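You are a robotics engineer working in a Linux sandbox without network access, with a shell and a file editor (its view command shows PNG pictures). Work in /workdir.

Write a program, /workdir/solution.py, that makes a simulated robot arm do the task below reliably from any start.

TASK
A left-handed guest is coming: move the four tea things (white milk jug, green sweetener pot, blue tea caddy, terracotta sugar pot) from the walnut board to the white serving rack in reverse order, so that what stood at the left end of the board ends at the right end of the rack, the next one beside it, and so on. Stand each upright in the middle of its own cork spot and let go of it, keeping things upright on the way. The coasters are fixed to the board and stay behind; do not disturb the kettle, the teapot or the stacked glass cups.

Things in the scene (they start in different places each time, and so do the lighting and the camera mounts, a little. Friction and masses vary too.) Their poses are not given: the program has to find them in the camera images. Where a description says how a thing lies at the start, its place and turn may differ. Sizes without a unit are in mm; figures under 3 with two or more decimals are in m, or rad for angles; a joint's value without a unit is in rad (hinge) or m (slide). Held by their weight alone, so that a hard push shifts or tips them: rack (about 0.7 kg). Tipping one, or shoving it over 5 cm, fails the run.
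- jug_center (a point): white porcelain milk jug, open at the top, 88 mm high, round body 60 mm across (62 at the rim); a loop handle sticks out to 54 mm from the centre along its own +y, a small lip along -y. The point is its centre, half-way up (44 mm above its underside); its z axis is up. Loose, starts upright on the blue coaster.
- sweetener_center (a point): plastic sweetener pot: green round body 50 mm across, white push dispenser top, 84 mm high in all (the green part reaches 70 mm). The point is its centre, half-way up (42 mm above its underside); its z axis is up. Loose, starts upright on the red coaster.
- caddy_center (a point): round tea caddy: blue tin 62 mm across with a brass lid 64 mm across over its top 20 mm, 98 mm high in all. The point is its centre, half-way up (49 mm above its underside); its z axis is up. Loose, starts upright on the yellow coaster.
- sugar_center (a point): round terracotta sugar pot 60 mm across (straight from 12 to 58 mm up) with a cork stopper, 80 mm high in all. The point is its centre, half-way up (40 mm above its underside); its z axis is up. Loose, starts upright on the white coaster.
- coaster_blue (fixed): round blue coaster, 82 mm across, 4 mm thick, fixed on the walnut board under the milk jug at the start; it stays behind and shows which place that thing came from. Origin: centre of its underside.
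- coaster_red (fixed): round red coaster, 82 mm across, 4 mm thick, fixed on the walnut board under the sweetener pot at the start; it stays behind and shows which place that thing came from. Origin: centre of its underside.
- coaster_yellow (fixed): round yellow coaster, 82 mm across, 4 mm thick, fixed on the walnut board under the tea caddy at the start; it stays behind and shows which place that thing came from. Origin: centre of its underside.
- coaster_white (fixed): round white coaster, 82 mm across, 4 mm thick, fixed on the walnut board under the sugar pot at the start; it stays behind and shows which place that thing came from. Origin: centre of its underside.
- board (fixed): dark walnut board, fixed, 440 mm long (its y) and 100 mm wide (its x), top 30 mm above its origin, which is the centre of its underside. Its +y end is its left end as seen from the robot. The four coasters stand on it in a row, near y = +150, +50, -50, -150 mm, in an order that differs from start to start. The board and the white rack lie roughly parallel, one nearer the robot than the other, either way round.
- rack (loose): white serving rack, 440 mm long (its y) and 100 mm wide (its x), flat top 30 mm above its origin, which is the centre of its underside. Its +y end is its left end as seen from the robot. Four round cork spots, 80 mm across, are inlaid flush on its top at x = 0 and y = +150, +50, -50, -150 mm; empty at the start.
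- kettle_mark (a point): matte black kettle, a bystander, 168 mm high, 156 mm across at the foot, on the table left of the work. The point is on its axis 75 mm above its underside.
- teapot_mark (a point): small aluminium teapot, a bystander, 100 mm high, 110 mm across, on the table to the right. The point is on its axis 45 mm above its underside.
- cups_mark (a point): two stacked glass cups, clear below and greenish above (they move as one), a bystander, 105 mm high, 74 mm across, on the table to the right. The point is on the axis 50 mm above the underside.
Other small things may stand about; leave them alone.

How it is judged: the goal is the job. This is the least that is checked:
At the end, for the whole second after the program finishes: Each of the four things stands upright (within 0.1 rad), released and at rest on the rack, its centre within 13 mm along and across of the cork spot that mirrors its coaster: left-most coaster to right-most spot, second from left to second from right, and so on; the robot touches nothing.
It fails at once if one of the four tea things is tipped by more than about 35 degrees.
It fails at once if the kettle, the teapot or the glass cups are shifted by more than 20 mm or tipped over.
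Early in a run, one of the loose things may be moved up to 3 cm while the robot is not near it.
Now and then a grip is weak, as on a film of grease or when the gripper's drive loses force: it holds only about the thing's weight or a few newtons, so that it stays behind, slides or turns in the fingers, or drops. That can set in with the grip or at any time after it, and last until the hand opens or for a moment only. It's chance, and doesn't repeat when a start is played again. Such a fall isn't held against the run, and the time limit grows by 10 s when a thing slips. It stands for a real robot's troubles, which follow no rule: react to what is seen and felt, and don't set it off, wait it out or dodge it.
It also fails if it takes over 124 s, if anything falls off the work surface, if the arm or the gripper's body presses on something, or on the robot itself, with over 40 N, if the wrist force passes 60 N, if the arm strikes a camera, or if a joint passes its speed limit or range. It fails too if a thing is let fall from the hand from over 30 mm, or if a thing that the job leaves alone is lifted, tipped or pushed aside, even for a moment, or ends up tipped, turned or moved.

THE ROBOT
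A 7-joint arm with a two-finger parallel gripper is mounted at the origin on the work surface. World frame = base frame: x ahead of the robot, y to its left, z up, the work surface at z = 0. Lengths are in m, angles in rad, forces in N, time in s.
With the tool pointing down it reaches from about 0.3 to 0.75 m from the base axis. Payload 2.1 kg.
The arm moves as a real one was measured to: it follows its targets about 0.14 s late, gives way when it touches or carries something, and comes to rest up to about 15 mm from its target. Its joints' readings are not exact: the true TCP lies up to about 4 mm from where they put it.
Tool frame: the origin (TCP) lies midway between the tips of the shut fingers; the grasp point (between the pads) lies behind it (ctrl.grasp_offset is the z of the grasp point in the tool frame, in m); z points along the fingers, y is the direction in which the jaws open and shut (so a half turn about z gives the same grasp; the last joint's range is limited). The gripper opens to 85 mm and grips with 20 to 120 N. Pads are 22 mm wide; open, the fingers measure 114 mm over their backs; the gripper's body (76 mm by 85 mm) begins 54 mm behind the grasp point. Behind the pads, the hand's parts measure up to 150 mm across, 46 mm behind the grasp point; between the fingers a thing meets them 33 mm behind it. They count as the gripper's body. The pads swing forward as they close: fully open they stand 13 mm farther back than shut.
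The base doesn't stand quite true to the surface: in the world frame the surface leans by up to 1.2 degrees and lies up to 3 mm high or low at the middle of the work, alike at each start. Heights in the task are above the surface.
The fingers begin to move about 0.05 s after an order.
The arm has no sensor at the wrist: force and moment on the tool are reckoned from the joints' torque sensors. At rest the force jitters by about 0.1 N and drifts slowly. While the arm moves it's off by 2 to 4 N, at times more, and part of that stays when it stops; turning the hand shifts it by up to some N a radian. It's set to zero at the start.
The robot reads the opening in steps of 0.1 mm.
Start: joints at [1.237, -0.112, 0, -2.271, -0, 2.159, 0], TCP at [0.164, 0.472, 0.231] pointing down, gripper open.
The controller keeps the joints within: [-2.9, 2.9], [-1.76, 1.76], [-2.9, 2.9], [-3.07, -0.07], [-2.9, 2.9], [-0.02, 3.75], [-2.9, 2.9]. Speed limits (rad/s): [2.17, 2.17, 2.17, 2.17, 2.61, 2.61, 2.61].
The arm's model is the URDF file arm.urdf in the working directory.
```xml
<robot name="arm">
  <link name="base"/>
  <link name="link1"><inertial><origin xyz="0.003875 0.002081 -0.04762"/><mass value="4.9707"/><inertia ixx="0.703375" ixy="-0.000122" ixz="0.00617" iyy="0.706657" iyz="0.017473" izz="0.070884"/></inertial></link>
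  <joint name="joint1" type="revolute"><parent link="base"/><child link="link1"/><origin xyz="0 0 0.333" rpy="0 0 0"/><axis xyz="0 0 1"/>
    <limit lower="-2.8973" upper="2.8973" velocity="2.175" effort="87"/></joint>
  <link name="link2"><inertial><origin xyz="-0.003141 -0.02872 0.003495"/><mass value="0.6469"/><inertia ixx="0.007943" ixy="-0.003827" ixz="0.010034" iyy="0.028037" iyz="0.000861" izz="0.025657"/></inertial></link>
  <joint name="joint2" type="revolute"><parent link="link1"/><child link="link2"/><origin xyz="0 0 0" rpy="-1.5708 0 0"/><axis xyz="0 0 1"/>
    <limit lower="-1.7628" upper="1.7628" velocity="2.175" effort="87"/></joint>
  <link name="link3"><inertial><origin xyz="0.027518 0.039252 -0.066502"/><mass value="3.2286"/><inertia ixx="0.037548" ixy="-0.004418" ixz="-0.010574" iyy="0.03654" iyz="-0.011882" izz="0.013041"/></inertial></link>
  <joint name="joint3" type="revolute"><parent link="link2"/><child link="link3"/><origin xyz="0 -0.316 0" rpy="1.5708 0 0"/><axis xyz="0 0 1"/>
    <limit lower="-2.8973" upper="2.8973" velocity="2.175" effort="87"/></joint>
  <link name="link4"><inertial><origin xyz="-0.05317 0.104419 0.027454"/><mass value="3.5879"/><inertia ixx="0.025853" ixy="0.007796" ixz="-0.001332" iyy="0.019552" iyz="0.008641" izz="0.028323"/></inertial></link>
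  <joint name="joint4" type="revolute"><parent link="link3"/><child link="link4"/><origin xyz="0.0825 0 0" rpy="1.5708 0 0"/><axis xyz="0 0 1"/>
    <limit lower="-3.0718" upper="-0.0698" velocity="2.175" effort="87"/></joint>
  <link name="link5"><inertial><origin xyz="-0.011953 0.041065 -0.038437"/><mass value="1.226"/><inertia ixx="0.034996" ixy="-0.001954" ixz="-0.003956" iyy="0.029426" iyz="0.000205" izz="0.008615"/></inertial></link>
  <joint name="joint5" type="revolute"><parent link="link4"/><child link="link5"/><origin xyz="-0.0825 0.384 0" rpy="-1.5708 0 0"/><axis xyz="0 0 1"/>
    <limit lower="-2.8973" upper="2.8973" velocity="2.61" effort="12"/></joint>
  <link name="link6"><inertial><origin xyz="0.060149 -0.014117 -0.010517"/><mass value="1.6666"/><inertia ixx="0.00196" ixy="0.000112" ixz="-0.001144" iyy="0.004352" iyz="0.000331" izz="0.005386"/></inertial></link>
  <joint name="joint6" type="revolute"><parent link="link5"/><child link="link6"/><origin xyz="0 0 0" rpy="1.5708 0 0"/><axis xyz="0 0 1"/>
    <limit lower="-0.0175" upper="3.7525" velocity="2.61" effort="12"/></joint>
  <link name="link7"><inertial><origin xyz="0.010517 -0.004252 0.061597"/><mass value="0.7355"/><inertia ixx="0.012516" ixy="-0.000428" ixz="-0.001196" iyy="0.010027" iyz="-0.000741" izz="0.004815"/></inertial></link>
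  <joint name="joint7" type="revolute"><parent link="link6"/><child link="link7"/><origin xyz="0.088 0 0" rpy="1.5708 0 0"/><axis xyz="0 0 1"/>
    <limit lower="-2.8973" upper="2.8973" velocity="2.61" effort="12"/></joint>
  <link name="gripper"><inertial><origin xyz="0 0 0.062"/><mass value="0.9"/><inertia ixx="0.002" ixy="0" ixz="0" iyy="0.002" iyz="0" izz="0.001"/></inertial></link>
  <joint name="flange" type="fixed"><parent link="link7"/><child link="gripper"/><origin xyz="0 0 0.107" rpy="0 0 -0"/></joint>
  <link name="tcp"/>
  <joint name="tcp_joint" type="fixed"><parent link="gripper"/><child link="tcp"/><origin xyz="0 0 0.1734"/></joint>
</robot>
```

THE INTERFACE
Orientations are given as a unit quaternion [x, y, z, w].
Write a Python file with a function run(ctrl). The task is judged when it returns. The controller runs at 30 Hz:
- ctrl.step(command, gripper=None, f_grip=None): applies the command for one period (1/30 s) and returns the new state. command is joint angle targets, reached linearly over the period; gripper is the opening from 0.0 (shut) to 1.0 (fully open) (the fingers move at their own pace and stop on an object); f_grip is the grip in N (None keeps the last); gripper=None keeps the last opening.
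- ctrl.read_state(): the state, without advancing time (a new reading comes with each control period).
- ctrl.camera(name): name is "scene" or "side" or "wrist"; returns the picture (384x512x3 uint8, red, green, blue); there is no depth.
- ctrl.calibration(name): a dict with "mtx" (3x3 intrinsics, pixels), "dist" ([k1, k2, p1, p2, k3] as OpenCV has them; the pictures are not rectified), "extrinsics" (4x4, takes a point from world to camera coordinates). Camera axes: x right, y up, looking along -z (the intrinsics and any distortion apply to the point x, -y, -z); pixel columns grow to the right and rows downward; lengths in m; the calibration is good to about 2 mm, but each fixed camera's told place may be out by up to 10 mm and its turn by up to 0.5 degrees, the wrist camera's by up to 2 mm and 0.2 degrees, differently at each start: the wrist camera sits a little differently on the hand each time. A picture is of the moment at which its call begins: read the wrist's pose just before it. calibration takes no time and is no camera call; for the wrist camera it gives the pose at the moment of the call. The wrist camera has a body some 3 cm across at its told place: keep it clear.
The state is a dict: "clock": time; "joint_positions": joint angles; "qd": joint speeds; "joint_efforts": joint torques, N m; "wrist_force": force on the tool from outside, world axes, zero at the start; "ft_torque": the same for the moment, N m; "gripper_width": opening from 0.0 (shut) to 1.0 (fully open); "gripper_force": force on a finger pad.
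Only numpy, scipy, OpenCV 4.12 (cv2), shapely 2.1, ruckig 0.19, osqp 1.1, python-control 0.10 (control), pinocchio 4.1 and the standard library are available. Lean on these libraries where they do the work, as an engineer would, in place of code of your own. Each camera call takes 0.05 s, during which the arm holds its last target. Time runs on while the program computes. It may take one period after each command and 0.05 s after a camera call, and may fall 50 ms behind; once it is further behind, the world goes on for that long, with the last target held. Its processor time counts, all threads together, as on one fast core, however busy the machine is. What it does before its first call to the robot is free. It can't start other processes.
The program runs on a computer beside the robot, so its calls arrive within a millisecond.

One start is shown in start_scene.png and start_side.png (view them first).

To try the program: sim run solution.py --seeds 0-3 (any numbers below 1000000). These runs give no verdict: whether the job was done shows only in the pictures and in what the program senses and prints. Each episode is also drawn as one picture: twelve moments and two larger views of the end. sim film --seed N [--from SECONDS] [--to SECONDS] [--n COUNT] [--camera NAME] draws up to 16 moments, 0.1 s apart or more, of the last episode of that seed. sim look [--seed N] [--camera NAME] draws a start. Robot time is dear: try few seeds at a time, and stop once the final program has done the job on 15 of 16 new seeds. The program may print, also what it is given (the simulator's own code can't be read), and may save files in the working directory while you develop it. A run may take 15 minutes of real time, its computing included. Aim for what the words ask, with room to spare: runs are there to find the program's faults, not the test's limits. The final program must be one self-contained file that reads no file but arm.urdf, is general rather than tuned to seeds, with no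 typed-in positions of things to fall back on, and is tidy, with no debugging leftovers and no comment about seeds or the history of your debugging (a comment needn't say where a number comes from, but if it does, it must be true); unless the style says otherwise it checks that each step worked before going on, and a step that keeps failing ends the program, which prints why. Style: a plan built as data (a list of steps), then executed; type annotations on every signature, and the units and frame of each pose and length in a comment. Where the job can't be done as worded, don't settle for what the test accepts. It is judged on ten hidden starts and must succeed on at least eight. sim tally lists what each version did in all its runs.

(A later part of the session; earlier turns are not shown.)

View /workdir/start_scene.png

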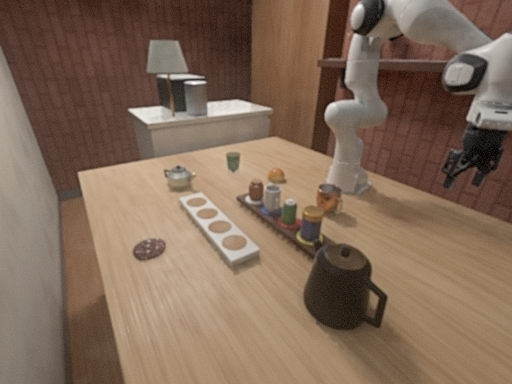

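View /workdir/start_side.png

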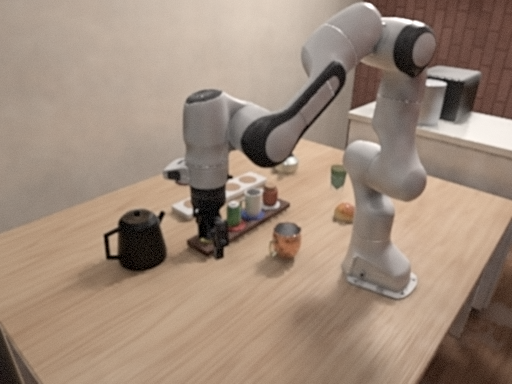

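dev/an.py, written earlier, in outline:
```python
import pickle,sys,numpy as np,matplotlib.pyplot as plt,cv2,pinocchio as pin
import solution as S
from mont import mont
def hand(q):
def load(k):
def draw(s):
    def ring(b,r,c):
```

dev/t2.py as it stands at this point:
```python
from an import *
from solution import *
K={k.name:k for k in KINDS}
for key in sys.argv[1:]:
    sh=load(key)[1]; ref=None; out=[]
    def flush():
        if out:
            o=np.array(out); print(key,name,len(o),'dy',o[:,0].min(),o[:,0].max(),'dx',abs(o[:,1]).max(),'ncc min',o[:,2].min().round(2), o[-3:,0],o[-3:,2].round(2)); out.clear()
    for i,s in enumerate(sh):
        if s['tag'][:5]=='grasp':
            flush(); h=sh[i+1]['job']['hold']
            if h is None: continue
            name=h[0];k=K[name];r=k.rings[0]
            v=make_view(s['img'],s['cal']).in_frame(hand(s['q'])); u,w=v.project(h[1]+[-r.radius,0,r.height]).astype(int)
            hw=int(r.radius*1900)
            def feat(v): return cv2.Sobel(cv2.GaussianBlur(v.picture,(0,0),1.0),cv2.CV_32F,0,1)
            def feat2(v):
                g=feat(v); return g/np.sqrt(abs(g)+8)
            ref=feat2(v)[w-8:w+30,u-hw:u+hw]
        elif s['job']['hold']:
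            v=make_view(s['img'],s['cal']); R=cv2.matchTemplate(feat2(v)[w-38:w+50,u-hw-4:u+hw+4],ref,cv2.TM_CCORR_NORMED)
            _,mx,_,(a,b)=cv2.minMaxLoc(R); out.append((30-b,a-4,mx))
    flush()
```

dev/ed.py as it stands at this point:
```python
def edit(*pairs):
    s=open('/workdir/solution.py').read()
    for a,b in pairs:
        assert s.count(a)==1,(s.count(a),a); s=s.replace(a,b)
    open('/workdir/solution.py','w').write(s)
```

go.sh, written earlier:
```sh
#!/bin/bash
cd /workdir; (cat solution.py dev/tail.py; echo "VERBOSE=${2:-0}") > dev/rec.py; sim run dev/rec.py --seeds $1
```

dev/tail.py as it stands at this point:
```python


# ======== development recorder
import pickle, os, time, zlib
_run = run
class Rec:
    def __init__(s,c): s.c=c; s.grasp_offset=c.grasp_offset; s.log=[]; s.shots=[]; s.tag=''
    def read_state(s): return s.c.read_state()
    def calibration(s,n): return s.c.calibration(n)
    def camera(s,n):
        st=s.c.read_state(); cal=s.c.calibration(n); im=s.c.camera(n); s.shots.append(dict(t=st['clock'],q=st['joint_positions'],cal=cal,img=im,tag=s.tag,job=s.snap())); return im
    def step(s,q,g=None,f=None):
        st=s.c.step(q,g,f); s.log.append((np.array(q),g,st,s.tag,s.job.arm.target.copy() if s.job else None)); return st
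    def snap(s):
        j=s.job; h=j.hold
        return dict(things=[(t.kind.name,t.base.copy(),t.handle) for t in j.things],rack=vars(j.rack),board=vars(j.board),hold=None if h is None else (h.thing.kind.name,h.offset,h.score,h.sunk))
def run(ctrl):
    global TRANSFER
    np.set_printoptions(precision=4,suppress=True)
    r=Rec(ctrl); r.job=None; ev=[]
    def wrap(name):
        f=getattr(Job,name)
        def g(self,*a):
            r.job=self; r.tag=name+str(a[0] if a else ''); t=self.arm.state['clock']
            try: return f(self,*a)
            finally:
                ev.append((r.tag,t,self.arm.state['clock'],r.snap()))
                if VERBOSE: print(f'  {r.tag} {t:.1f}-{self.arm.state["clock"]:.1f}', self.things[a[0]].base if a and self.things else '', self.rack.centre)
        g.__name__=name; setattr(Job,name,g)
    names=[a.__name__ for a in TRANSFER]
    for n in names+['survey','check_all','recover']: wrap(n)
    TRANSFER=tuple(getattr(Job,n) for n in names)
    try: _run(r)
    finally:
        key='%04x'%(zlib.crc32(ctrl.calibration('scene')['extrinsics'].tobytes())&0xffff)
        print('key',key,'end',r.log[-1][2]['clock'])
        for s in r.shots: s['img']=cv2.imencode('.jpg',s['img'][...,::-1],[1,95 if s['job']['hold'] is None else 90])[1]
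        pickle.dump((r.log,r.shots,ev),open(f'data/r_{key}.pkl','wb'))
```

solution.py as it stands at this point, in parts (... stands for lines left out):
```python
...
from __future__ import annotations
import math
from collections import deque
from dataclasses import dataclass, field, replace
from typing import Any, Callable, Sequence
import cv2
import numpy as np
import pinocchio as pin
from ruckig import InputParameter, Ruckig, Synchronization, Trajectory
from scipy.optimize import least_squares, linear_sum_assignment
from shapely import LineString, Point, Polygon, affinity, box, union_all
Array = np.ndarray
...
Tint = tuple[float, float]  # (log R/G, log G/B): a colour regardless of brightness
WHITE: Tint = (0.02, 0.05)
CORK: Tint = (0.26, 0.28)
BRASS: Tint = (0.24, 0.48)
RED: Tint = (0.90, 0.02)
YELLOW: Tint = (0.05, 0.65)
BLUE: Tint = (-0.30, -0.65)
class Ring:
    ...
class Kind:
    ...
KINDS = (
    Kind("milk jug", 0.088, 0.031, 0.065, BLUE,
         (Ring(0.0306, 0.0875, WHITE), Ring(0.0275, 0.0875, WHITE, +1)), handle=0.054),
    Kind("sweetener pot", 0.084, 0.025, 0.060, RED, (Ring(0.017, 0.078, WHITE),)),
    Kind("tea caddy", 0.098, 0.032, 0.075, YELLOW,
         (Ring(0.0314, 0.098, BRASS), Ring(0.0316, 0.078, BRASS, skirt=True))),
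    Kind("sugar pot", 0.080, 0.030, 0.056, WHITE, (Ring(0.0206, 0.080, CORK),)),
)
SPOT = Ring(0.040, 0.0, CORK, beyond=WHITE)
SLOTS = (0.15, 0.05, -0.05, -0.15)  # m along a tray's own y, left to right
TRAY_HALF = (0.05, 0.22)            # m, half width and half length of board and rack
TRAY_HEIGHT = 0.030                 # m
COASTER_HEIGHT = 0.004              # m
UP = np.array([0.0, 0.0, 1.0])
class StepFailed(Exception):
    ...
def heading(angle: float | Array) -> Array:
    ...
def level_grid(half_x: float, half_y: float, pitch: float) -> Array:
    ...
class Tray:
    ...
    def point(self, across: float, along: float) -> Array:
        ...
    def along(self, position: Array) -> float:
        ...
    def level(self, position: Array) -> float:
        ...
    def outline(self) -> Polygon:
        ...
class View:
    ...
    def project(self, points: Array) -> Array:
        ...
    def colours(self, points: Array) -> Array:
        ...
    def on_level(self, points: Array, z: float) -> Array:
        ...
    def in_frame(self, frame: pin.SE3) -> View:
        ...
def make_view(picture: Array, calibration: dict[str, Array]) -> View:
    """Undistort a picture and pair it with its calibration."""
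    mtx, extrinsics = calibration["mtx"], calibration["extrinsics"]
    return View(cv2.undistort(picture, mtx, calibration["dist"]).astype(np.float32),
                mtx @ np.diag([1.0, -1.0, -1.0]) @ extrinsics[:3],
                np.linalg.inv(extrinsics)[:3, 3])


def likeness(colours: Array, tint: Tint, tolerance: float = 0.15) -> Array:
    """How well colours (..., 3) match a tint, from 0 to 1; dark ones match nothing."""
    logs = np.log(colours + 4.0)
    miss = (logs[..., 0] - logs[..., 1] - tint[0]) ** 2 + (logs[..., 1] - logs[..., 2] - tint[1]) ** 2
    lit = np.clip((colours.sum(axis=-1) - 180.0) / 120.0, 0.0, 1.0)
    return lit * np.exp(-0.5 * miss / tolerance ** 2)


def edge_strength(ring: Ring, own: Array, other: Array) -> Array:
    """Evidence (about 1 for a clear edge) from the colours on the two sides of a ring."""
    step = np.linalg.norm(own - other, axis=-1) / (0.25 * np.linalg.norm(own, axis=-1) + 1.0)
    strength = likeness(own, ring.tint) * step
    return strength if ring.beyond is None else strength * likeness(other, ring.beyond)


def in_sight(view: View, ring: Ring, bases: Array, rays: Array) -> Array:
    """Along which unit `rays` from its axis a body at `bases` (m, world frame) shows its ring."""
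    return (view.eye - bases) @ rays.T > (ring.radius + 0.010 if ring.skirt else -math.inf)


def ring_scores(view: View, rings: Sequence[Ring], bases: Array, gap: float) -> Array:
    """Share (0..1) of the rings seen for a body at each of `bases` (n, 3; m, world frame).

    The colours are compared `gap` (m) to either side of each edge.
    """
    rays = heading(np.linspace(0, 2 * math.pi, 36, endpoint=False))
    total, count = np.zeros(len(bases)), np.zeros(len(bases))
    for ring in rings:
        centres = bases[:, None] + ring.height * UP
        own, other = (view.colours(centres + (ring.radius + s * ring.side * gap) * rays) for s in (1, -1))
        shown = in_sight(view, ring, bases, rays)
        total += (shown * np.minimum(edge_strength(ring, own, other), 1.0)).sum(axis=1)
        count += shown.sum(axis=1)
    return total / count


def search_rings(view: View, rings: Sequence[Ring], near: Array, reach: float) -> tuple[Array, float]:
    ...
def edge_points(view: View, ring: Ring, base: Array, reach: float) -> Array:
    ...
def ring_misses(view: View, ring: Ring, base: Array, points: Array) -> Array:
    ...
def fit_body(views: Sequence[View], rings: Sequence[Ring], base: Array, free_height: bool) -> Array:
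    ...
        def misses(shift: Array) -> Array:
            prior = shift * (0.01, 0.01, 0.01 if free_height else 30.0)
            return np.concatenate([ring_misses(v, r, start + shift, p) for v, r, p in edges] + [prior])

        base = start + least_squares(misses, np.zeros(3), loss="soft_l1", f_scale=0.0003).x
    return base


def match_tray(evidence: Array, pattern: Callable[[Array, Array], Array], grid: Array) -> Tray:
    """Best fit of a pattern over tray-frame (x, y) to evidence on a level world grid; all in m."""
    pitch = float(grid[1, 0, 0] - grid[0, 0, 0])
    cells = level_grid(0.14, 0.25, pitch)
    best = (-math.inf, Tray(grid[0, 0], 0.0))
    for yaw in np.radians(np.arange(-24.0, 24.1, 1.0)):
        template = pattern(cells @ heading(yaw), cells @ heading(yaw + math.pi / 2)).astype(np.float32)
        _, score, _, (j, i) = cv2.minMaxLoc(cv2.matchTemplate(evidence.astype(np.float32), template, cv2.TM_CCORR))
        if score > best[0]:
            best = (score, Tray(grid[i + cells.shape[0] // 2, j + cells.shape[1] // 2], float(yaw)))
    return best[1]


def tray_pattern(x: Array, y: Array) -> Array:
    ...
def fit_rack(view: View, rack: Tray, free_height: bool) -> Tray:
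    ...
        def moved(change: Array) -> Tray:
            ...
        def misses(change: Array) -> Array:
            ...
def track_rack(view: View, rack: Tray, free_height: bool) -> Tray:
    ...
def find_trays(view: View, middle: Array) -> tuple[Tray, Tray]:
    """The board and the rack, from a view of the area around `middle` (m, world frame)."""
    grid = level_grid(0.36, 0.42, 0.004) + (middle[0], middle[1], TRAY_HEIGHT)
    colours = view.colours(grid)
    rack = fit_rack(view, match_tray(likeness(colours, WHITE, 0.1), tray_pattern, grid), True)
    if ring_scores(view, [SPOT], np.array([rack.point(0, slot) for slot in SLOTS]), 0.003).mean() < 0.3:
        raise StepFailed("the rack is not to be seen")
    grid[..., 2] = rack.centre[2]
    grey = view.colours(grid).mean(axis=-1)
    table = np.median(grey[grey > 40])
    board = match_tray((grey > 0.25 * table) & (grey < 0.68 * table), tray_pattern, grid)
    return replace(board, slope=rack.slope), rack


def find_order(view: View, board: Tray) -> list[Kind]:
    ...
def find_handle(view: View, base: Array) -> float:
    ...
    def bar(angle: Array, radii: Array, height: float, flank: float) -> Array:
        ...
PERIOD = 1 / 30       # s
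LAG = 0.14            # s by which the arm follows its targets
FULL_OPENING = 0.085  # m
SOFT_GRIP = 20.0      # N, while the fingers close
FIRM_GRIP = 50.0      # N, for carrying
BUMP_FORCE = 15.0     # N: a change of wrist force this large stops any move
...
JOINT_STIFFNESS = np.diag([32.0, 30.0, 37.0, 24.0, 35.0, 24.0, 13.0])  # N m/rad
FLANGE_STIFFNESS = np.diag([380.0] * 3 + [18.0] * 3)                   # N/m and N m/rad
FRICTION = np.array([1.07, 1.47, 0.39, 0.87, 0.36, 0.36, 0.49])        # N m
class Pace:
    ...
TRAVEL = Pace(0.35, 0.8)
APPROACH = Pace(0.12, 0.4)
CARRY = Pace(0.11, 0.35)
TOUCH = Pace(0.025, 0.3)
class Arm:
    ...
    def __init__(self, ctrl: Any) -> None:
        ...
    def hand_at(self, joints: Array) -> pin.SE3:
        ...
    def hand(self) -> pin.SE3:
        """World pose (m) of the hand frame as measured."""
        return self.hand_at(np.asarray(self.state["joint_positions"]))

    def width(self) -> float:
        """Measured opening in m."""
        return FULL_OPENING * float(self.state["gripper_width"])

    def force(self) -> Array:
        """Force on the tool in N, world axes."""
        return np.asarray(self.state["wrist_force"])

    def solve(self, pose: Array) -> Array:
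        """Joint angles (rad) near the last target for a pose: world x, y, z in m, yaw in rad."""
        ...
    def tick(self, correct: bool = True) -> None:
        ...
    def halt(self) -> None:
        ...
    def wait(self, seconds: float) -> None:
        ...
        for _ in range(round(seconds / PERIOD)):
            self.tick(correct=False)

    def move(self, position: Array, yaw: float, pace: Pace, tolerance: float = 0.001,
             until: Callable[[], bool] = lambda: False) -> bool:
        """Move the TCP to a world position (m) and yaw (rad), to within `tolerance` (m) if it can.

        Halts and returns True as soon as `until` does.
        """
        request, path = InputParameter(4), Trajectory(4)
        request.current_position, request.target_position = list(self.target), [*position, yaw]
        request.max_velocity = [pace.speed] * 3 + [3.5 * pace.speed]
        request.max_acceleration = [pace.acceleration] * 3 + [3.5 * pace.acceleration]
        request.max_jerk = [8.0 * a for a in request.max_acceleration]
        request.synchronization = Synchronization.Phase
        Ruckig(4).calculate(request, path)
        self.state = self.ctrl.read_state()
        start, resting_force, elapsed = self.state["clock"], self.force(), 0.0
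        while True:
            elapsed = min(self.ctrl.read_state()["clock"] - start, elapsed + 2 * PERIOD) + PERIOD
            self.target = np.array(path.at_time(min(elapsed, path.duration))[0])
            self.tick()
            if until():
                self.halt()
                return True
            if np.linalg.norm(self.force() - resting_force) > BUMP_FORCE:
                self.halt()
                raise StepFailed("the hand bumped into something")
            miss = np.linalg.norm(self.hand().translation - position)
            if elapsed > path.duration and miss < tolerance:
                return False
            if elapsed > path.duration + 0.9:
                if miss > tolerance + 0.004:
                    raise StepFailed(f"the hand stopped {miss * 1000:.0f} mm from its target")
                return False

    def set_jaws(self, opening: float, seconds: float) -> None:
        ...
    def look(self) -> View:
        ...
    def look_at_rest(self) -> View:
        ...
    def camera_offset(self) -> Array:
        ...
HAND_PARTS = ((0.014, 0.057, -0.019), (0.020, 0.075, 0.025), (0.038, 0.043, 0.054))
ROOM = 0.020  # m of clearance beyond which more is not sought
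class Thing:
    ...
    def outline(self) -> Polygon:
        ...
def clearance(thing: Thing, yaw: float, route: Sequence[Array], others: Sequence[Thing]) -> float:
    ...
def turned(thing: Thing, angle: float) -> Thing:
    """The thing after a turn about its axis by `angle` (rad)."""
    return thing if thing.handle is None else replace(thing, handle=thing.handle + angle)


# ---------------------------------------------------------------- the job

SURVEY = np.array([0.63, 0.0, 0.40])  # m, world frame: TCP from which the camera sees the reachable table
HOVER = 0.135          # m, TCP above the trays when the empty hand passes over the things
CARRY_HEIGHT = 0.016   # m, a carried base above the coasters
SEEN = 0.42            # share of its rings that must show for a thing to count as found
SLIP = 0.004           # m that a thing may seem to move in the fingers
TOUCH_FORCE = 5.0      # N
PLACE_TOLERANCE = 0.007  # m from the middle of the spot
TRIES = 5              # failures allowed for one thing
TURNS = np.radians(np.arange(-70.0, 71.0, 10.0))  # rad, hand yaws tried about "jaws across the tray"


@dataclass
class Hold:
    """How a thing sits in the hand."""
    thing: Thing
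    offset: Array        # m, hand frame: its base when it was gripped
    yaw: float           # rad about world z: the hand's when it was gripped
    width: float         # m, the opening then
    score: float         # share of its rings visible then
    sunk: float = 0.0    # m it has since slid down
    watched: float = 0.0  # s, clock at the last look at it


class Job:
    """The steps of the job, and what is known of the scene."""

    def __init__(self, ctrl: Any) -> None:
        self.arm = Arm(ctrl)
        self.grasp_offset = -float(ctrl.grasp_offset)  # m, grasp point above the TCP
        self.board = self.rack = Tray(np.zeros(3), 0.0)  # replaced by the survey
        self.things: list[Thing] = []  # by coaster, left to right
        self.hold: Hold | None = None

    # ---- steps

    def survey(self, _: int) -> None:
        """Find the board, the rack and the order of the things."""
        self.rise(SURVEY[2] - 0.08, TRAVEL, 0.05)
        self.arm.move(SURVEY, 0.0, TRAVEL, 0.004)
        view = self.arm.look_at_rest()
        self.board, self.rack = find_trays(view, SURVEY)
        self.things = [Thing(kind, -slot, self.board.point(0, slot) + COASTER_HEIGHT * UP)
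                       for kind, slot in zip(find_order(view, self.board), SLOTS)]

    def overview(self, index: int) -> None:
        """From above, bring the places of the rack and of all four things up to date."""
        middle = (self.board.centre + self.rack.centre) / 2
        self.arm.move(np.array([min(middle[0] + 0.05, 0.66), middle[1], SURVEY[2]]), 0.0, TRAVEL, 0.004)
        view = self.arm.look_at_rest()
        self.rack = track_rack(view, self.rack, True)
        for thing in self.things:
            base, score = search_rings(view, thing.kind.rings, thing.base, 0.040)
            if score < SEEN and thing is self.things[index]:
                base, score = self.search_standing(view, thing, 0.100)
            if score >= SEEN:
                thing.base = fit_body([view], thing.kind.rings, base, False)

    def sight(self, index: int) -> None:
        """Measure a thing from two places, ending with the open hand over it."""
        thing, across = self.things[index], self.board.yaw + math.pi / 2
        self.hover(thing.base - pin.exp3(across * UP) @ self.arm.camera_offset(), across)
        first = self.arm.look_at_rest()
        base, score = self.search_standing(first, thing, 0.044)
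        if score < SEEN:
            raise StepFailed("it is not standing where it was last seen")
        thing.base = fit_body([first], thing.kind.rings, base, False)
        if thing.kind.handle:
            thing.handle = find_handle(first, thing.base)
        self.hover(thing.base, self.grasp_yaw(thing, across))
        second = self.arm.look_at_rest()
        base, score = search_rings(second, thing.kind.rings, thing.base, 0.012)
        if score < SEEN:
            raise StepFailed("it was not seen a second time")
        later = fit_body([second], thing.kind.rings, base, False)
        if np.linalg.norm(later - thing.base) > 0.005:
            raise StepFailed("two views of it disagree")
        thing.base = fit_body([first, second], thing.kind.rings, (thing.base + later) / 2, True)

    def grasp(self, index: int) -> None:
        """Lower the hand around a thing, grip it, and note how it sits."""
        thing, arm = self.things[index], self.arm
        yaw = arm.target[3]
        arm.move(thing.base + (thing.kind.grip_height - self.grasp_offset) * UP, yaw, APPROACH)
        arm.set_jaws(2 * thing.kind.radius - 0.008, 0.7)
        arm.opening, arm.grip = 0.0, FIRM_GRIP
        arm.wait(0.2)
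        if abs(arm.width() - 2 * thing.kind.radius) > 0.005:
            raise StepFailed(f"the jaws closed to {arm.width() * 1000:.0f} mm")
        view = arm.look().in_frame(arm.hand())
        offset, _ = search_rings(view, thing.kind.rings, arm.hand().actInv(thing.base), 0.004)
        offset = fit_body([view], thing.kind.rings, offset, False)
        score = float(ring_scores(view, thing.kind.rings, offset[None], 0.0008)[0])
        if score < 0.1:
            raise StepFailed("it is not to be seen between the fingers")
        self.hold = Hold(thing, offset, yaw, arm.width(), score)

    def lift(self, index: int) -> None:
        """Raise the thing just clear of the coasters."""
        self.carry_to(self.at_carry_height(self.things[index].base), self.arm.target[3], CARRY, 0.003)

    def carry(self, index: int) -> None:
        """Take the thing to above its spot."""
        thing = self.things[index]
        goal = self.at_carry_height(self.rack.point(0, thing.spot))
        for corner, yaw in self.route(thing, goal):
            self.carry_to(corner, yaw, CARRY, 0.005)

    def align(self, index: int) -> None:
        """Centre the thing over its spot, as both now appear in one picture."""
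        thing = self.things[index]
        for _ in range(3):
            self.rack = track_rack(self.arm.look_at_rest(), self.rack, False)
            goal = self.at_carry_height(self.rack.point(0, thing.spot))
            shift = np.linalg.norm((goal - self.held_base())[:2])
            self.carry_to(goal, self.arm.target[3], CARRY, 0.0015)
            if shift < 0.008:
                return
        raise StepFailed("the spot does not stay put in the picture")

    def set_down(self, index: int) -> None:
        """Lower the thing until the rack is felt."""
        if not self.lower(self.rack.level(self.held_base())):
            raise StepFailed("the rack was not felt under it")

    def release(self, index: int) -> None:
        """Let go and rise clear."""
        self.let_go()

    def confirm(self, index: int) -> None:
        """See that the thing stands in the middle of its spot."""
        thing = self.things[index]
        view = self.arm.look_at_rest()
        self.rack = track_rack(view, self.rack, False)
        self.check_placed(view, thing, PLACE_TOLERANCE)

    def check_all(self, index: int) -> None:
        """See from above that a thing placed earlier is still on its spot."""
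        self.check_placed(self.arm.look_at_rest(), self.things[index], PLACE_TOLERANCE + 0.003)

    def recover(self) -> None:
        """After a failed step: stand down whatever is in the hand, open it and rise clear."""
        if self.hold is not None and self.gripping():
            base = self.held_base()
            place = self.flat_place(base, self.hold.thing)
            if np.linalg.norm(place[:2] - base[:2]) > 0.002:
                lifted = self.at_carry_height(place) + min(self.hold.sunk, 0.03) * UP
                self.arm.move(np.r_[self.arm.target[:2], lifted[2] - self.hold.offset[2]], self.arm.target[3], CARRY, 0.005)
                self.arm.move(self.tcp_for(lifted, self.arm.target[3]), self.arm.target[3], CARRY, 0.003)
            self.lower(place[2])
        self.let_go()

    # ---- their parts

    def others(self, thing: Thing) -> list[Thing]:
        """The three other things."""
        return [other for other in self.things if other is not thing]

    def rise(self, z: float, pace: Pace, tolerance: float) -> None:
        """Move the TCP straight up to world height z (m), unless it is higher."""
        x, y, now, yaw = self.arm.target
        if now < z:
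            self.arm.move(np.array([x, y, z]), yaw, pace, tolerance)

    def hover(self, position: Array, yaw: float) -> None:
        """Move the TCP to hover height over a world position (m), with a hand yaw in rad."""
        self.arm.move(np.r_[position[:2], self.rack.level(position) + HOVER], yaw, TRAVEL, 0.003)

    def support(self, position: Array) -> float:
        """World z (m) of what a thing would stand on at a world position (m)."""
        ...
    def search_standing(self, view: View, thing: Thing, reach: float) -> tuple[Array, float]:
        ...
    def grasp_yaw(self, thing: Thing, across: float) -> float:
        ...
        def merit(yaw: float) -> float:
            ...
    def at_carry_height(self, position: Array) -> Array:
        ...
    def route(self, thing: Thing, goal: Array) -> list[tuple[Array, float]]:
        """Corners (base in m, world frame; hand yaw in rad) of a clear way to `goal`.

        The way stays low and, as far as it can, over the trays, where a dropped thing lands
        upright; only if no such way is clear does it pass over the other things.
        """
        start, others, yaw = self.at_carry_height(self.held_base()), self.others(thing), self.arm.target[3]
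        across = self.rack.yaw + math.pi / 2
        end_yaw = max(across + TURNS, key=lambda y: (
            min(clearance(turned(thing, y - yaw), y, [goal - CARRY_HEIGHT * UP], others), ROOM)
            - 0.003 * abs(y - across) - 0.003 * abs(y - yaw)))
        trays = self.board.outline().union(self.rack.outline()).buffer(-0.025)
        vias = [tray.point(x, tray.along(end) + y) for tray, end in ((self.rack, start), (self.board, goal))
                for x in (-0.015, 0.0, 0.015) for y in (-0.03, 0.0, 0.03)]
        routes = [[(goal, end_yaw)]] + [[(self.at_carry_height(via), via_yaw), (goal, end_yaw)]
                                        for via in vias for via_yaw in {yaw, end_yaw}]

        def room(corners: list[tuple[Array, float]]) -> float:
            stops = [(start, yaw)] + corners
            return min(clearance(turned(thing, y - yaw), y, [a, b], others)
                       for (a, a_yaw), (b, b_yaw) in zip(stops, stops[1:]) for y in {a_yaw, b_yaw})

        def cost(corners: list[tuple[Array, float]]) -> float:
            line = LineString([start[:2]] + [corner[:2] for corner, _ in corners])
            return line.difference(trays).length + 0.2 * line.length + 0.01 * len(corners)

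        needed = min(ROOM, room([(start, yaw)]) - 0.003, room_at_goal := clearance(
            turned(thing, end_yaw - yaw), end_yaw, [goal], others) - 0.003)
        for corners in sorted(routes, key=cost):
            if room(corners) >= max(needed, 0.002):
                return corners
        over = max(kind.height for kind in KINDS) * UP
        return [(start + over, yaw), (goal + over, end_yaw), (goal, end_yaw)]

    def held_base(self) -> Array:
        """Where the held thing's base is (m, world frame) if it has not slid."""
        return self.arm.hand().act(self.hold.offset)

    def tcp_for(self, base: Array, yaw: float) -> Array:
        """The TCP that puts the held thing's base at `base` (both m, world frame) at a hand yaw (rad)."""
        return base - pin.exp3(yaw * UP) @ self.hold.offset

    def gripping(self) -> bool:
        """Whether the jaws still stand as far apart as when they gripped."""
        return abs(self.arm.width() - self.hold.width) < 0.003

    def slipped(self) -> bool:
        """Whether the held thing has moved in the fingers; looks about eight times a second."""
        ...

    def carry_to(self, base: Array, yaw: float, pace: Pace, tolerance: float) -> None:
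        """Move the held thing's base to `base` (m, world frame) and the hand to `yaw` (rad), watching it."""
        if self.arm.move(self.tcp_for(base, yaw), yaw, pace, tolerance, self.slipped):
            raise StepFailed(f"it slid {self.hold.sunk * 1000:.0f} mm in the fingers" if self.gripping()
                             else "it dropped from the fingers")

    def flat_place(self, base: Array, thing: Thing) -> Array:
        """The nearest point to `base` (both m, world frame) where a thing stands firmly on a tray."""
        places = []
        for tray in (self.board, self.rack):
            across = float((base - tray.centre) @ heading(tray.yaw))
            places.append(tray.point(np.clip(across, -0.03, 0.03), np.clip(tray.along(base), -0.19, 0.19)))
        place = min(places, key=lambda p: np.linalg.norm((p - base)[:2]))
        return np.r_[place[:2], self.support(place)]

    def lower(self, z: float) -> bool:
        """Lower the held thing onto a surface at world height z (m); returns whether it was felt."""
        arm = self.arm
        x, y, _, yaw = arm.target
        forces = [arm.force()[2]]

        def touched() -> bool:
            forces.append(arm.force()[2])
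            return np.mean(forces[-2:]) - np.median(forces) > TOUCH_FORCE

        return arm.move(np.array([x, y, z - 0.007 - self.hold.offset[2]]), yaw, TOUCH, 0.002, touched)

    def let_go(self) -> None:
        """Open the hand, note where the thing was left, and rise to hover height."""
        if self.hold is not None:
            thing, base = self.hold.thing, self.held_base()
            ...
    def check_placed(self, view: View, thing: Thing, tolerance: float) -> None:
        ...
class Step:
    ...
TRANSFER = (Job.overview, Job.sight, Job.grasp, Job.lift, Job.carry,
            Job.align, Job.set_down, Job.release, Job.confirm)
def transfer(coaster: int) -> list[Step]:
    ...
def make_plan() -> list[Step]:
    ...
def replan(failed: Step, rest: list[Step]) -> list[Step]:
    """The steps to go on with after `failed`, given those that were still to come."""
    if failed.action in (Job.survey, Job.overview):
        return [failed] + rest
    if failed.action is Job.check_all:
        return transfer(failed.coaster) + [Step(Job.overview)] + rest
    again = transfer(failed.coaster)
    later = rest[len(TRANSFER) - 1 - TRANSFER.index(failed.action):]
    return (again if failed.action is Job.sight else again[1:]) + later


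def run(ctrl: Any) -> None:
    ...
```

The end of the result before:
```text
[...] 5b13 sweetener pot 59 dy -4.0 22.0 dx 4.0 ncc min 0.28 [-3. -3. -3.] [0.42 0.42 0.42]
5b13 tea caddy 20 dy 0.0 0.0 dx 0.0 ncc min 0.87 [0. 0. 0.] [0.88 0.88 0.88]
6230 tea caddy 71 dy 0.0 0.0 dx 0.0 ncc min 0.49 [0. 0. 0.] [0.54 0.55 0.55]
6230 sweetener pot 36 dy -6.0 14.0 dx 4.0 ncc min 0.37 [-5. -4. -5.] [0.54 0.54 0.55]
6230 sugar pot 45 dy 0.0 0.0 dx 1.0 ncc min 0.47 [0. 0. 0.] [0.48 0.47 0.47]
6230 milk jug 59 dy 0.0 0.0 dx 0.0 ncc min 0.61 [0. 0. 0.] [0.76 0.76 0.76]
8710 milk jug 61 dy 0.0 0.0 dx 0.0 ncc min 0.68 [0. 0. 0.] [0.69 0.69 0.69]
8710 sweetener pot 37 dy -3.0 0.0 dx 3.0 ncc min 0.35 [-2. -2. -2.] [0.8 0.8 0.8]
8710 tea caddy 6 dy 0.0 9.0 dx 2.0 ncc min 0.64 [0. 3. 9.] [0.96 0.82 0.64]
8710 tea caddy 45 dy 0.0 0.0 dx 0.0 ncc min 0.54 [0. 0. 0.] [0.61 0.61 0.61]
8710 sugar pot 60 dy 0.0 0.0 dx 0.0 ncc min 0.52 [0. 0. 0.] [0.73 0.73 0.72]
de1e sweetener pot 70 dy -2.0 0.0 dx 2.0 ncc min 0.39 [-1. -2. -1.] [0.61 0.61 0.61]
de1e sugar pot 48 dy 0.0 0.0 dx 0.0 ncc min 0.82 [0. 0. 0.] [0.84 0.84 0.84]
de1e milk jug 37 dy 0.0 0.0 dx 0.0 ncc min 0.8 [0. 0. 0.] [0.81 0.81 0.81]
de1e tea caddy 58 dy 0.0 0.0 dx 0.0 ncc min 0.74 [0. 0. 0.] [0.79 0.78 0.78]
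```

```bash
cd /workdir; cat > dev/t2.py <<'E'
from an import *
from solution import *
K={k.name:k for k in KINDS}
def rim_print(view,ring,bases,lo,hi):
    rays=heading(np.radians(np.linspace(120,240,41)))
    radii=ring.radius+np.arange(lo,hi,.0004)
    c=view.colours(bases[:,None,None]+ring.height*UP+rays[:,None]*radii[:,None])
    s=c[:,:,2:]-c[:,:,:-2]; s=(s/np.sqrt(abs(s)+8)).reshape(len(bases),-1)
    return s/np.linalg.norm(s,axis=1,keepdims=True)
dr=np.arange(-.015,.04,.001)
for key in sys.argv[1:]:
  sh=load(key)[1]
  for lo,hi in((-.004,.0016),):
    ref=None; out=[]
    def flush():
        if out:
            o=np.array(out); print(key,name,len(o),'dy',o[:,0].min(),o[:,0].max(),'ncc min',o[:,1].min().round(2),'margin',o[:,2].min().round(2), o[-3:,0]); out.clear()
    for i,s in enumerate(sh):
        if s['tag'][:5]=='grasp':
            flush(); h=sh[i+1]['job']['hold']
            if h is None: continue
            name=h[0];k=K[name];r=k.rings[0]
            v=make_view(s['img'],s['cal']).in_frame(hand(s['q'])); ref=rim_print(v,r,h[1][None],lo,hi)[0]
        elif s['job']['hold']:
            v=make_view(s['img'],s['cal']).in_frame(hand(s['q'])); sc=rim_print(v,r,h[1]-dr[:,None]*UP,lo,hi)@ref
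            out.append((dr[sc.argmax()],sc.max(),sc[abs(dr)<.0035].max()-sc[abs(dr)>.0035].max()))
    flush()
E
python3 dev/t2.py 5b13 6230 8710 de1e
```

```text
5b13 tea caddy 68 dy 1.3877787807814457e-17 0.0010000000000000148 ncc min 0.62 margin 0.39 [0. 0. 0.]
5b13 sugar pot 43 dy 1.3877787807814457e-17 1.3877787807814457e-17 ncc min 0.79 margin 0.5 [0. 0. 0.]
5b13 milk jug 45 dy 1.3877787807814457e-17 1.3877787807814457e-17 ncc min 0.82 margin 0.5 [0. 0. 0.]
5b13 sweetener pot 59 dy -0.000999999999999987 1.3877787807814457e-17 ncc min 0.67 margin 0.21 [-0.001 -0.001 -0.001]
5b13 tea caddy 20 dy 1.3877787807814457e-17 1.3877787807814457e-17 ncc min 0.94 margin 0.7 [0. 0. 0.]
6230 tea caddy 71 dy 1.3877787807814457e-17 1.3877787807814457e-17 ncc min 0.85 margin 0.6 [0. 0. 0.]
6230 sweetener pot 36 dy 1.3877787807814457e-17 1.3877787807814457e-17 ncc min 0.79 margin 0.35 [0. 0. 0.]
6230 sugar pot 45 dy 1.3877787807814457e-17 1.3877787807814457e-17 ncc min 0.74 margin 0.32 [0. 0. 0.]
6230 milk jug 59 dy 1.3877787807814457e-17 1.3877787807814457e-17 ncc min 0.81 margin 0.54 [0. 0. 0.]
8710 milk jug 61 dy 1.3877787807814457e-17 1.3877787807814457e-17 ncc min 0.87 margin 0.45 [0. 0. 0.]
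8710 sweetener pot 37 dy -0.001999999999999988 1.3877787807814457e-17 ncc min 0.55 margin 0.14 [-0.001 -0.001 -0.001]
8710 tea caddy 6 dy 1.3877787807814457e-17 0.011000000000000024 ncc min 0.86 margin -0.8 [0.    0.004 0.011]
8710 tea caddy 45 dy 1.3877787807814457e-17 1.3877787807814457e-17 ncc min 0.79 margin 0.56 [0. 0. 0.]
8710 sugar pot 60 dy 1.3877787807814457e-17 1.3877787807814457e-17 ncc min 0.71 margin 0.51 [0. 0. 0.]
de1e sweetener pot 70 dy 1.3877787807814457e-17 1.3877787807814457e-17 ncc min 0.85 margin 0.35 [0. 0. 0.]
de1e sugar pot 48 dy 1.3877787807814457e-17 1.3877787807814457e-17 ncc min 0.94 margin 0.34 [0. 0. 0.]
de1e milk jug 37 dy 1.3877787807814457e-17 1.3877787807814457e-17 ncc min 0.92 margin 0.7 [0. 0. 0.]
de1e tea caddy 58 dy 1.3877787807814457e-17 1.3877787807814457e-17 ncc min 0.93 margin 0.55 [0. 0. 0.]
```

```bash
cd /workdir/dev; python3 - <<'E'
from ed import edit
s=open('../solution.py').read()
def between(a,b): i=s.index(a); return s[i:s.index(b,i)]
edit(
(between('def likeness(','def in_sight('),'''def tints(colours: Array) -> Array:
    """The tints (..., 2) of colours (..., 3)."""
    return -np.diff(np.log(colours + 4.0), axis=-1)


def likeness(colours: Array, tint: Tint, tolerance: float = 0.15) -> Array:
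    """How well colours (..., 3) match a tint, from 0 to 1; dark ones match nothing."""
    lit = np.clip((colours.sum(axis=-1) - 150.0) / 100.0, 0.0, 1.0)
    return lit * np.exp(-0.5 * np.square(tints(colours) - np.float32(tint)).sum(axis=-1) / tolerance ** 2)


def contrast(own: Array, other: Array) -> Array:
    """Difference in brightness and tint between colours (..., 3): about 1 for a clear edge."""
    step = np.linalg.norm(own - other, axis=-1) / (0.25 * np.linalg.norm(own, axis=-1) + 1.0)
    return np.hypot(step, np.linalg.norm(tints(own) - tints(other), axis=-1) / 0.2)


def edge_strength(ring: Ring, own: Array, other: Array) -> Array:
    """Evidence, from 0 to 1, from the colours on the two sides of a ring."""
    strength = likeness(own, ring.tint) * contrast(own, other)
    return np.minimum(strength if ring.beyond is None else strength * likeness(other, ring.beyond), 1.0)


'''),
("(shown * np.minimum(edge_strength(ring, own, other), 1.0))","(shown * edge_strength(ring, own, other))"),
('''def match_tray(''','''def rim_signatures(view: View, ring: Ring, bases: Array) -> Array:
    """Unit vectors describing the edge facing the camera, for `bases` (n, 3; m, hand frame)."""
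    rays = heading(np.radians(np.linspace(120.0, 240.0, 41)))
    radii = ring.radius + np.arange(-0.004, 0.0016, 0.0004)
    colours = view.colours(bases[:, None, None] + ring.height * UP + rays[:, None] * radii[:, None])
    steps = (colours[:, :, 2:] - colours[:, :, :-2]).reshape(len(bases), -1)
    steps /= np.sqrt(np.abs(steps) + 8.0)
    return steps / (np.linalg.norm(steps, axis=1, keepdims=True) + 1e-6)


def match_tray('''),
('''    if ring_scores(view, [SPOT], np.array([rack.point(0, slot) for slot in SLOTS]), 0.003).mean() < 0.3:''',
'''    if ring_scores(view, [SPOT], np.array([rack.point(0, slot) for slot in SLOTS]), 0.003).mean() < 0.25:'''),
('''SURVEY = np.array([0.63, 0.0, 0.40])  # m, world frame: TCP from which the camera sees the reachable table
''','''SURVEY = np.array([0.58, 0.0, 0.46])  # m, world frame: TCP from which the camera sees the reachable table
OVERVIEW_HEIGHT = 0.38  # m, world z of the TCP when both trays are to be seen
OVERVIEW_REACH = 0.66  # m, largest world x of the TCP at that height
'''),
("SLIP = 0.004 ","SLIP = 0.0035"),
('''    score: float         # share of its rings visible then
''','''    rim: Array           # signature of its top edge then
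'''),
(between('    def survey(','    def sight('),'''    def survey(self, _: int) -> None:
        """Find the board and the rack, then from right above them the order of the things."""
        self.rise(OVERVIEW_HEIGHT - 0.05, TRAVEL, 0.05)
        self.arm.move(SURVEY, 0.0, TRAVEL, 0.005)
        self.board, self.rack = find_trays(self.arm.look_at_rest(), SURVEY)
        view = self.look_from_above()
        self.board, self.rack = find_trays(view, (self.board.centre + self.rack.centre) / 2)
        self.things = [Thing(kind, -slot, self.board.point(0, slot) + COASTER_HEIGHT * UP)
                       for kind, slot in zip(find_order(view, self.board), SLOTS)]

    def overview(self, index: int) -> None:
        """From above, bring the places of the rack and of all four things up to date."""
        view = self.look_from_above()
        self.rack = track_rack(view, self.rack, True)
        for thing in self.things:
            base, score = search_rings(view, thing.kind.rings, thing.base, 0.040)
            if score < SEEN and thing is self.things[index]:
                base, score = self.search_standing(view, thing, 0.080)
            if score >= SEEN:
                thing.base = fit_body([view], thing.kind.rings, base, False)
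                if thing.kind.handle and thing.handle is None:
                    thing.handle = find_handle(view, thing.base)

'''),
(between('''        view = arm.look().in_frame(arm.hand())''','    def lift('),'''        if not arm.firm():
            raise StepFailed(f"the grip is only {arm.state['gripper_force']:.0f} N")
        view = arm.look().in_frame(arm.hand())
        offset, score = search_rings(view, thing.kind.rings, arm.hand().actInv(thing.base), 0.004)
        if score < SEEN / 3:
            raise StepFailed("it is not to be seen between the fingers")
        offset = fit_body([view], thing.kind.rings, offset, False)
        rim = rim_signatures(view, thing.kind.rings[0], offset[None])[0]
        self.hold = Hold(thing, offset, yaw, arm.width(), rim)

'''),
("        arm.wait(0.2)\n","        arm.wait(0.3)\n"),
('''    def force(self)''','''    def firm(self) -> bool:
        """Whether the pads press about as hard as is needed for carrying."""
        return self.state["gripper_force"] > FIRM_GRIP / 2

    def force(self)'''),
('''        thing = self.things[index]
        view = self.arm.look_at_rest()
        self.rack = track_rack(view, self.rack, False)
''','''        thing = self.things[index]
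        spot = self.rack.point(0, thing.spot)
        if np.linalg.norm((self.arm.target[:3] - spot)[:2]) > 0.02:
            self.hover(spot, self.rack.yaw + math.pi / 2)
        view = self.arm.look_at_rest()
        self.rack = track_rack(view, self.rack, False)
'''),
(between('    def recover(','    # ---- their'),'''    def recover(self) -> None:
        """After a failed step: stand down whatever is in the hand, open it and rise clear."""
        if self.hold is not None and self.arm.width() > self.hold.width / 2:
            base, yaw = self.held_base(), self.arm.target[3]
            place = self.flat_place(base, self.hold.thing)
            try:
                if np.linalg.norm((place - base)[:2]) > 0.002:
                    self.arm.move(self.tcp_for(self.at_carry_height(place), yaw), yaw, CARRY, 0.004)
                self.lower(place[2] + np.clip(self.hold.sunk, 0.0, CARRY_HEIGHT))
            except StepFailed as failure:
                print(f"While standing it down: {failure}")
        self.let_go()

'''),
('''    def hover(self''','''    def look_from_above(self) -> View:
        """Move to where both trays are in the picture, and take it."""
        x, y, _ = (self.board.centre + self.rack.centre) / 2 - self.arm.camera_offset()
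        self.arm.move(np.array([min(x - 0.03, OVERVIEW_REACH), y, OVERVIEW_HEIGHT]), 0.0, TRAVEL, 0.005)
        return self.arm.look_at_rest()

    def hover(self'''),
(between('        def room(corners','        def cost('),'''        def room(corners: list[tuple[Array, float]], other: Thing) -> float:
            return min(clearance(turned(thing, y - yaw), y, [a, b], [other])
                       for (a, a_yaw), (b, b_yaw) in zip(corners, corners[1:]) for y in {a_yaw, b_yaw})

'''),
(between('        needed = min(','        over = max'),'''        needed = [min(ROOM, *(room([end, end], other) - 0.003 for end in ((start, yaw), (goal, end_yaw))))
                  for other in others]
        for corners in sorted(routes, key=cost):
            if all(room([(start, yaw)] + corners, other) >= gap for other, gap in zip(others, needed)):
                return corners
'''),
(between('    def gripping(','    def flat_place('),'''    def grip_fault(self) -> str:
        """What is wrong with the grip, if anything; looks at the thing about eight times a second."""
        hold, arm = self.hold, self.arm
        if abs(arm.width() - hold.width) > 0.003:
            return "it dropped from the grip"
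        if not arm.firm():
            return f"the grip fell to {arm.state['gripper_force']:.0f} N"
        if arm.state["clock"] < hold.watched + 0.11:
            return ""
        view = arm.look().in_frame(arm.hand())
        hold.watched = arm.state["clock"]
        drops = np.arange(-0.015, 0.040, 0.001)
        matches = rim_signatures(view, hold.thing.kind.rings[0], hold.offset - drops[:, None] * UP) @ hold.rim
        if matches.max() < 0.3:
            return "it no longer sits in the fingers as it did"
        hold.sunk = float(drops[np.argmax(matches)])
        return f"it moved {hold.sunk * 1000:.0f} mm in the fingers" if abs(hold.sunk) > SLIP else ""

    def carry_to(self, base: Array, yaw: float, tolerance: float) -> None:
        """Move the held thing's base to `base` (m, world frame) and the hand to `yaw` (rad), watching it."""
        fault = self.arm.move(self.tcp_for(base, yaw), yaw, CARRY, tolerance, self.grip_fault)
        if fault:
            raise StepFailed(fault)

'''),
("self.arm.target[3], CARRY, 0.003)\n\n    def carry","self.arm.target[3], 0.003)\n\n    def carry"),
("self.carry_to(corner, yaw, CARRY, 0.005)","self.carry_to(corner, yaw, 0.005)"),
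("self.arm.target[3], CARRY, 0.0015)","self.arm.target[3], 0.0015)"),
('''until: Callable[[], bool] = lambda: False) -> bool:''','''watch: Callable[[], str] = lambda: "") -> str:'''),
("Halts and returns True as soon as `until` does.","Halts as soon as `watch` names an event, and returns that; otherwise returns \"\"."),
('''            if until():
                self.halt()
                return True''','''            if event := watch():
                self.halt()
                return event'''),
('''miss < tolerance:
                return False''','''miss < tolerance:
                return ""'''),
('''from its target")
                return False''','''from its target")
                return ""'''),
('''        def touched() -> bool:
            forces.append(arm.force()[2])
            return np.mean(forces[-2:]) - np.median(forces) > TOUCH_FORCE

        return arm.move(np.array([x, y, z - 0.007 - self.hold.offset[2]]), yaw, TOUCH, 0.002, touched)''','''        def touch() -> str:
            forces.append(arm.force()[2])
            return "touch" if np.mean(forces[-2:]) - np.median(forces) > TOUCH_FORCE else ""

        return bool(arm.move(np.array([x, y, z - 0.007 - self.hold.offset[2]]), yaw, TOUCH, 0.002, touch))'''),
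('''where a thing stands firmly on a tray."""
        places = []
''','''where a thing can stand firmly."""
        if min(tray.outline().distance(Point(base[:2])) for tray in (self.board, self.rack)) > thing.kind.radius + 0.005:
            return np.r_[base[:2], self.support(base)]
        places = []
'''),
(between('    if failed.action is Job.check_all','def run('),'''    if failed.action is Job.check_all:
        return [Step(Job.confirm, failed.coaster), Step(Job.overview)] + rest
    later = rest[len(TRANSFER) - 1 - TRANSFER.index(failed.action):]
    resume = {Job.sight: Job.overview, Job.set_down: Job.confirm}.get(failed.action, Job.sight)
    return transfer(failed.coaster)[TRANSFER.index(resume):] + later


'''),
)
E
sed -i 's/h.offset,h.score,h.sunk/h.offset,0,h.sunk/' tail.py
cat > t3.py <<'E'
from an import *
from solution import *
K={k.name:k for k in KINDS}
for key in sys.argv[1:]:
    log,sh,ev=load(key); print(key)
    hs=[(e[0],e[3]) for e in ev if e[0][:5]=='sight']
    for s in sh:
        tag=s['tag'][:-1]
        if tag not in('overview','sight','confirm'): continue
        v=make_view(s['img'],s['cal']); o=[]
        after=[e for e in ev if e[0]==s['tag'] and e[2]>=s['t']-.01][0][3]
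        for i,(n,b,h) in enumerate(after['things']):
            if tag!='overview' and i!=int(s['tag'][-1]): continue
            k=K[n]; B=b+level_grid(.044,.044,.002).reshape(-1,3); sc=ring_scores(v,k.rings,B,.0017); near=np.linalg.norm(B-b,axis=1)<.009
            o.append(f'{n[:5]} {sc[near].max():.2f}/{sc[~near].max():.2f}'+(f' h{np.degrees(find_handle(v,b)):.0f}' if k.handle else ''))
        print('  ',s['tag'],*o,sep='  ')
E
cd ..; python3 dev/t3.py 5b13 8710
```

```text
5b13
    overview3  sweet 1.00/0.50  milk  0.96/0.53 h116  sugar 0.90/0.56  tea c 0.77/0.57
    sight3  tea c 0.93/0.34
    sight3  tea c 0.93/0.55
    confirm3  tea c 0.71/0.27
    overview2  sweet 1.00/0.50  milk  0.96/0.51 h116  sugar 0.93/0.58  tea c 0.46/0.25
    sight2  sugar 0.95/0.54
    sight2  sugar 0.97/0.67
    confirm2  sugar 0.96/0.59
    overview1  sweet 1.00/0.50  milk  0.97/0.54 h116  sugar 0.84/0.50  tea c 0.48/0.24
    sight1  milk  0.90/0.60 h118
    sight1  milk  0.96/0.55 h118
    confirm1  milk  0.89/0.51 h108
    overview0  sweet 1.00/0.50  milk  0.73/0.58 h114  sugar 0.85/0.48  tea c 0.48/0.26
    sight0  sweet 1.00/0.36
    sight0  sweet 1.00/0.57
    confirm0  sweet 0.96/0.65
    overview0  sweet 0.92/0.52  milk  0.77/0.58 h114  sugar 0.81/0.48  tea c 0.49/0.25
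    overview3  sweet 0.96/0.52  milk  0.75/0.58 h116  sugar 0.83/0.48  tea c 0.51/0.28
    sight3  tea c 0.93/0.21
    sight3  tea c 0.69/0.26
    confirm3  tea c 0.69/0.28
    overview0  sweet 0.97/0.53  milk  0.74/0.60 h112  sugar 0.83/0.49  tea c 0.50/0.27
8710
    overview3  sugar 0.74/0.53  tea c 0.76/0.67  sweet 1.00/0.36  milk  0.84/0.49 h74
    sight3  milk  0.81/0.51 h72
    sight3  milk  0.92/0.58 h72
    confirm3  milk  0.72/0.49 h74
    overview2  sugar 0.77/0.54  tea c 0.72/0.66  sweet 1.00/0.35  milk  0.66/0.57 h70
    sight2  sweet 1.00/0.37
    sight2  sweet 1.00/0.39
    confirm2  sweet 0.97/0.57
    overview1  sugar 0.77/0.56  tea c 0.73/0.69  sweet 0.90/0.56  milk  0.67/0.57 h70
    sight1  tea c 0.98/0.25
    sight1  tea c 0.94/0.61
    sight1  tea c 0.98/0.27
    sight1  tea c 0.92/0.58
    confirm1  tea c 0.78/0.31
    overview0  sugar 0.80/0.55  tea c 0.59/0.33  sweet 0.91/0.56  milk  0.72/0.56 h72
    sight0  sugar 0.84/0.53
    sight0  sugar 0.86/0.58
    confirm0  sugar 0.82/0.59
    overview0  sugar 0.87/0.54  tea c 0.60/0.32  sweet 0.90/0.56  milk  0.69/0.57 h74
```

```bash
cd /workdir/dev; python3 - <<'E'
from ed import edit
s=open('../solution.py').read()
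def between(a,b): i=s.index(a); return s[i:s.index(b,i)]
edit(
('''            if score < SEEN and thing is self.things[index]:
                base, score = self.search_standing(view, thing, 0.080)
''',''),
('''    def sight(self''','''    def search(self, index: int) -> None:
        """From above, look farther afield for a thing that is not where it was."""
        thing = self.things[index]
        base, score = self.search_standing(self.look_from_above(), thing, 0.080)
        if score < SEEN:
            raise StepFailed("it is not to be seen standing anywhere near")
        thing.base = base

    def sight(self'''),
(between('    if failed.action in (Job.survey','def run('),'''    if failed.action in (Job.survey, Job.overview, Job.search):
        return [failed] + rest
    if failed.action is Job.check_all:
        return [Step(Job.confirm, failed.coaster), Step(Job.overview)] + rest
    if failed.action is Job.sight:
        return [Step(Job.search, failed.coaster), failed] + rest
    resume = Job.confirm if failed.action is Job.set_down else Job.sight
    later = rest[len(TRANSFER) - 1 - TRANSFER.index(failed.action):]
    return transfer(failed.coaster)[TRANSFER.index(resume):] + later


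'''))
E
sed -i "s/names+\['survey',/names+['search','survey',/" tail.py; ./go.sh 5-10
```

```text
seed 5: ran (70.19 s, 1.14 s of it while the program computed)
  peaks (forces smoothed over 0.04 s; joint_speed as a share of its limit): {'wrist_N': 8.62, 'joint_speed': 0.59}
  printed:
    milk jug: 2.3 mm from the middle of its spot
    sweetener pot: 1.6 mm from the middle of its spot
    sugar pot: 4.7 mm from the middle of its spot
    tea caddy: 1.8 mm from the middle of its spot
    tea caddy: 2.5 mm from the middle of its spot
    sugar pot: 3.9 mm from the middle of its spot
    sweetener pot: 1.1 mm from the middle of its spot
    milk jug: 2.1 mm from the middle of its spot
    All four things stand on the rack in reverse order.
    key 10aa end 68.225
seed 6: ran (79.95 s, 1.35 s of it while the program computed)
  peaks (forces smoothed over 0.04 s; joint_speed as a share of its limit): {'wrist_N': 7.54, 'joint_speed': 0.57}
  printed:
    10.3 s, tea caddy: grasp failed: the grip is only 6 N
    tea caddy: 1.4 mm from the middle of its spot
    sugar pot: 1.0 mm from the middle of its spot
    sweetener pot: 2.0 mm from the middle of its spot
    milk jug: 0.9 mm from the middle of its spot
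    73.7 s, milk jug: check_all failed: it stands 26 mm from the middle of its spot
    milk jug: 2.0 mm from the middle of its spot
    sweetener pot: 1.4 mm from the middle of its spot
    sugar pot: 1.1 mm from the middle of its spot
    tea caddy: 1.2 mm from the middle of its spot
    All four things stand on the rack in reverse order.
    key 9c1a end 78.025
seed 7: ran (91.44 s, 1.11 s of it while the program computed)
  peaks (forces smoothed over 0.04 s; joint_speed as a share of its limit): {'wrist_N': 7.43, 'joint_speed': 0.55}
  printed:
    tea caddy: 1.5 mm from the middle of its spot
    milk jug: 2.3 mm from the middle of its spot
    sugar pot: 2.2 mm from the middle of its spot
    57.2 s, sweetener pot: lift failed: it moved -5 mm in the fingers
    64.6 s, sweetener pot: lift failed: it moved -5 mm in the fingers
    72.0 s, sweetener pot: lift failed: it moved -5 mm in the fingers
    79.4 s, sweetener pot: lift failed: it moved -5 mm in the fingers
    86.8 s, sweetener pot: lift failed: it moved -5 mm in the fingers
    Stopping: sweetener pot failed 5 times
    key 4556 end 89.8083
seed 8: ran (70.59 s, 1.24 s of it while the program computed)
  peaks (forces smoothed over 0.04 s; joint_speed as a share of its limit): {'wrist_N': 7.98, 'joint_speed': 0.61}
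  printed:
    sugar pot: 1.3 mm from the middle of its spot
    tea caddy: 2.4 mm from the middle of its spot
    sweetener pot: 1.3 mm from the middle of its spot
    milk jug: 1.4 mm from the middle of its spot
    milk jug: 1.2 mm from the middle of its spot
    sweetener pot: 3.2 mm from the middle of its spot
    tea caddy: 1.9 mm from the middle of its spot
    sugar pot: 2.2 mm from the middle of its spot
    All four things stand on the rack in reverse order.
    key e3e4 end 68.6083
seed 9: ran (78.63 s, 1.25 s of it while the program computed)
  peaks (forces smoothed over 0.04 s; joint_speed as a share of its limit): {'wrist_N': 6.95, 'joint_speed': 0.59}
  printed:
    10.4 s, sweetener pot: grasp failed: the grip is only 18 N
    sweetener pot: 1.4 mm from the middle of its spot
    sugar pot: 1.4 mm from the middle of its spot
    tea caddy: 0.9 mm from the middle of its spot
    milk jug: 1.2 mm from the middle of its spot
    milk jug: 1.9 mm from the middle of its spot
    tea caddy: 1.2 mm from the middle of its spot
    sugar pot: 0.6 mm from the middle of its spot
    sweetener pot: 0.8 mm from the middle of its spot
    All four things stand on the rack in reverse order.
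    key 07f5 end 76.6417
seed 10: ran (70.98 s, 1.16 s of it while the program computed)
  peaks (forces smoothed over 0.04 s; joint_speed as a share of its limit): {'wrist_N': 9.09, 'joint_speed': 0.58}
  printed:
    tea caddy: 2.8 mm from the middle of its spot
    milk jug: 1.6 mm from the middle of its spot
    sweetener pot: 1.5 mm from the middle of its spot
    sugar pot: 0.5 mm from the middle of its spot
    sugar pot: 1.0 mm from the middle of its spot
    sweetener pot: 1.2 mm from the middle of its spot
    milk jug: 4.5 mm from the middle of its spot
    tea caddy: 2.6 mm from the middle of its spot
    All four things stand on the rack in reverse order.
    key 619e end 68.9917
seed 5 drawn, picture: /workdir/pics/film_16_5.png
seed 6 drawn, picture: /workdir/pics/film_16_6.png
seed 7 drawn, picture: /workdir/pics/film_16_7.png
seed 8 drawn, picture: /workdir/pics/film_16_8.png
seed 9 drawn, picture: /workdir/pics/film_16_9.png
seed 10 drawn, picture: /workdir/pics/film_16_10.png
6 run
```

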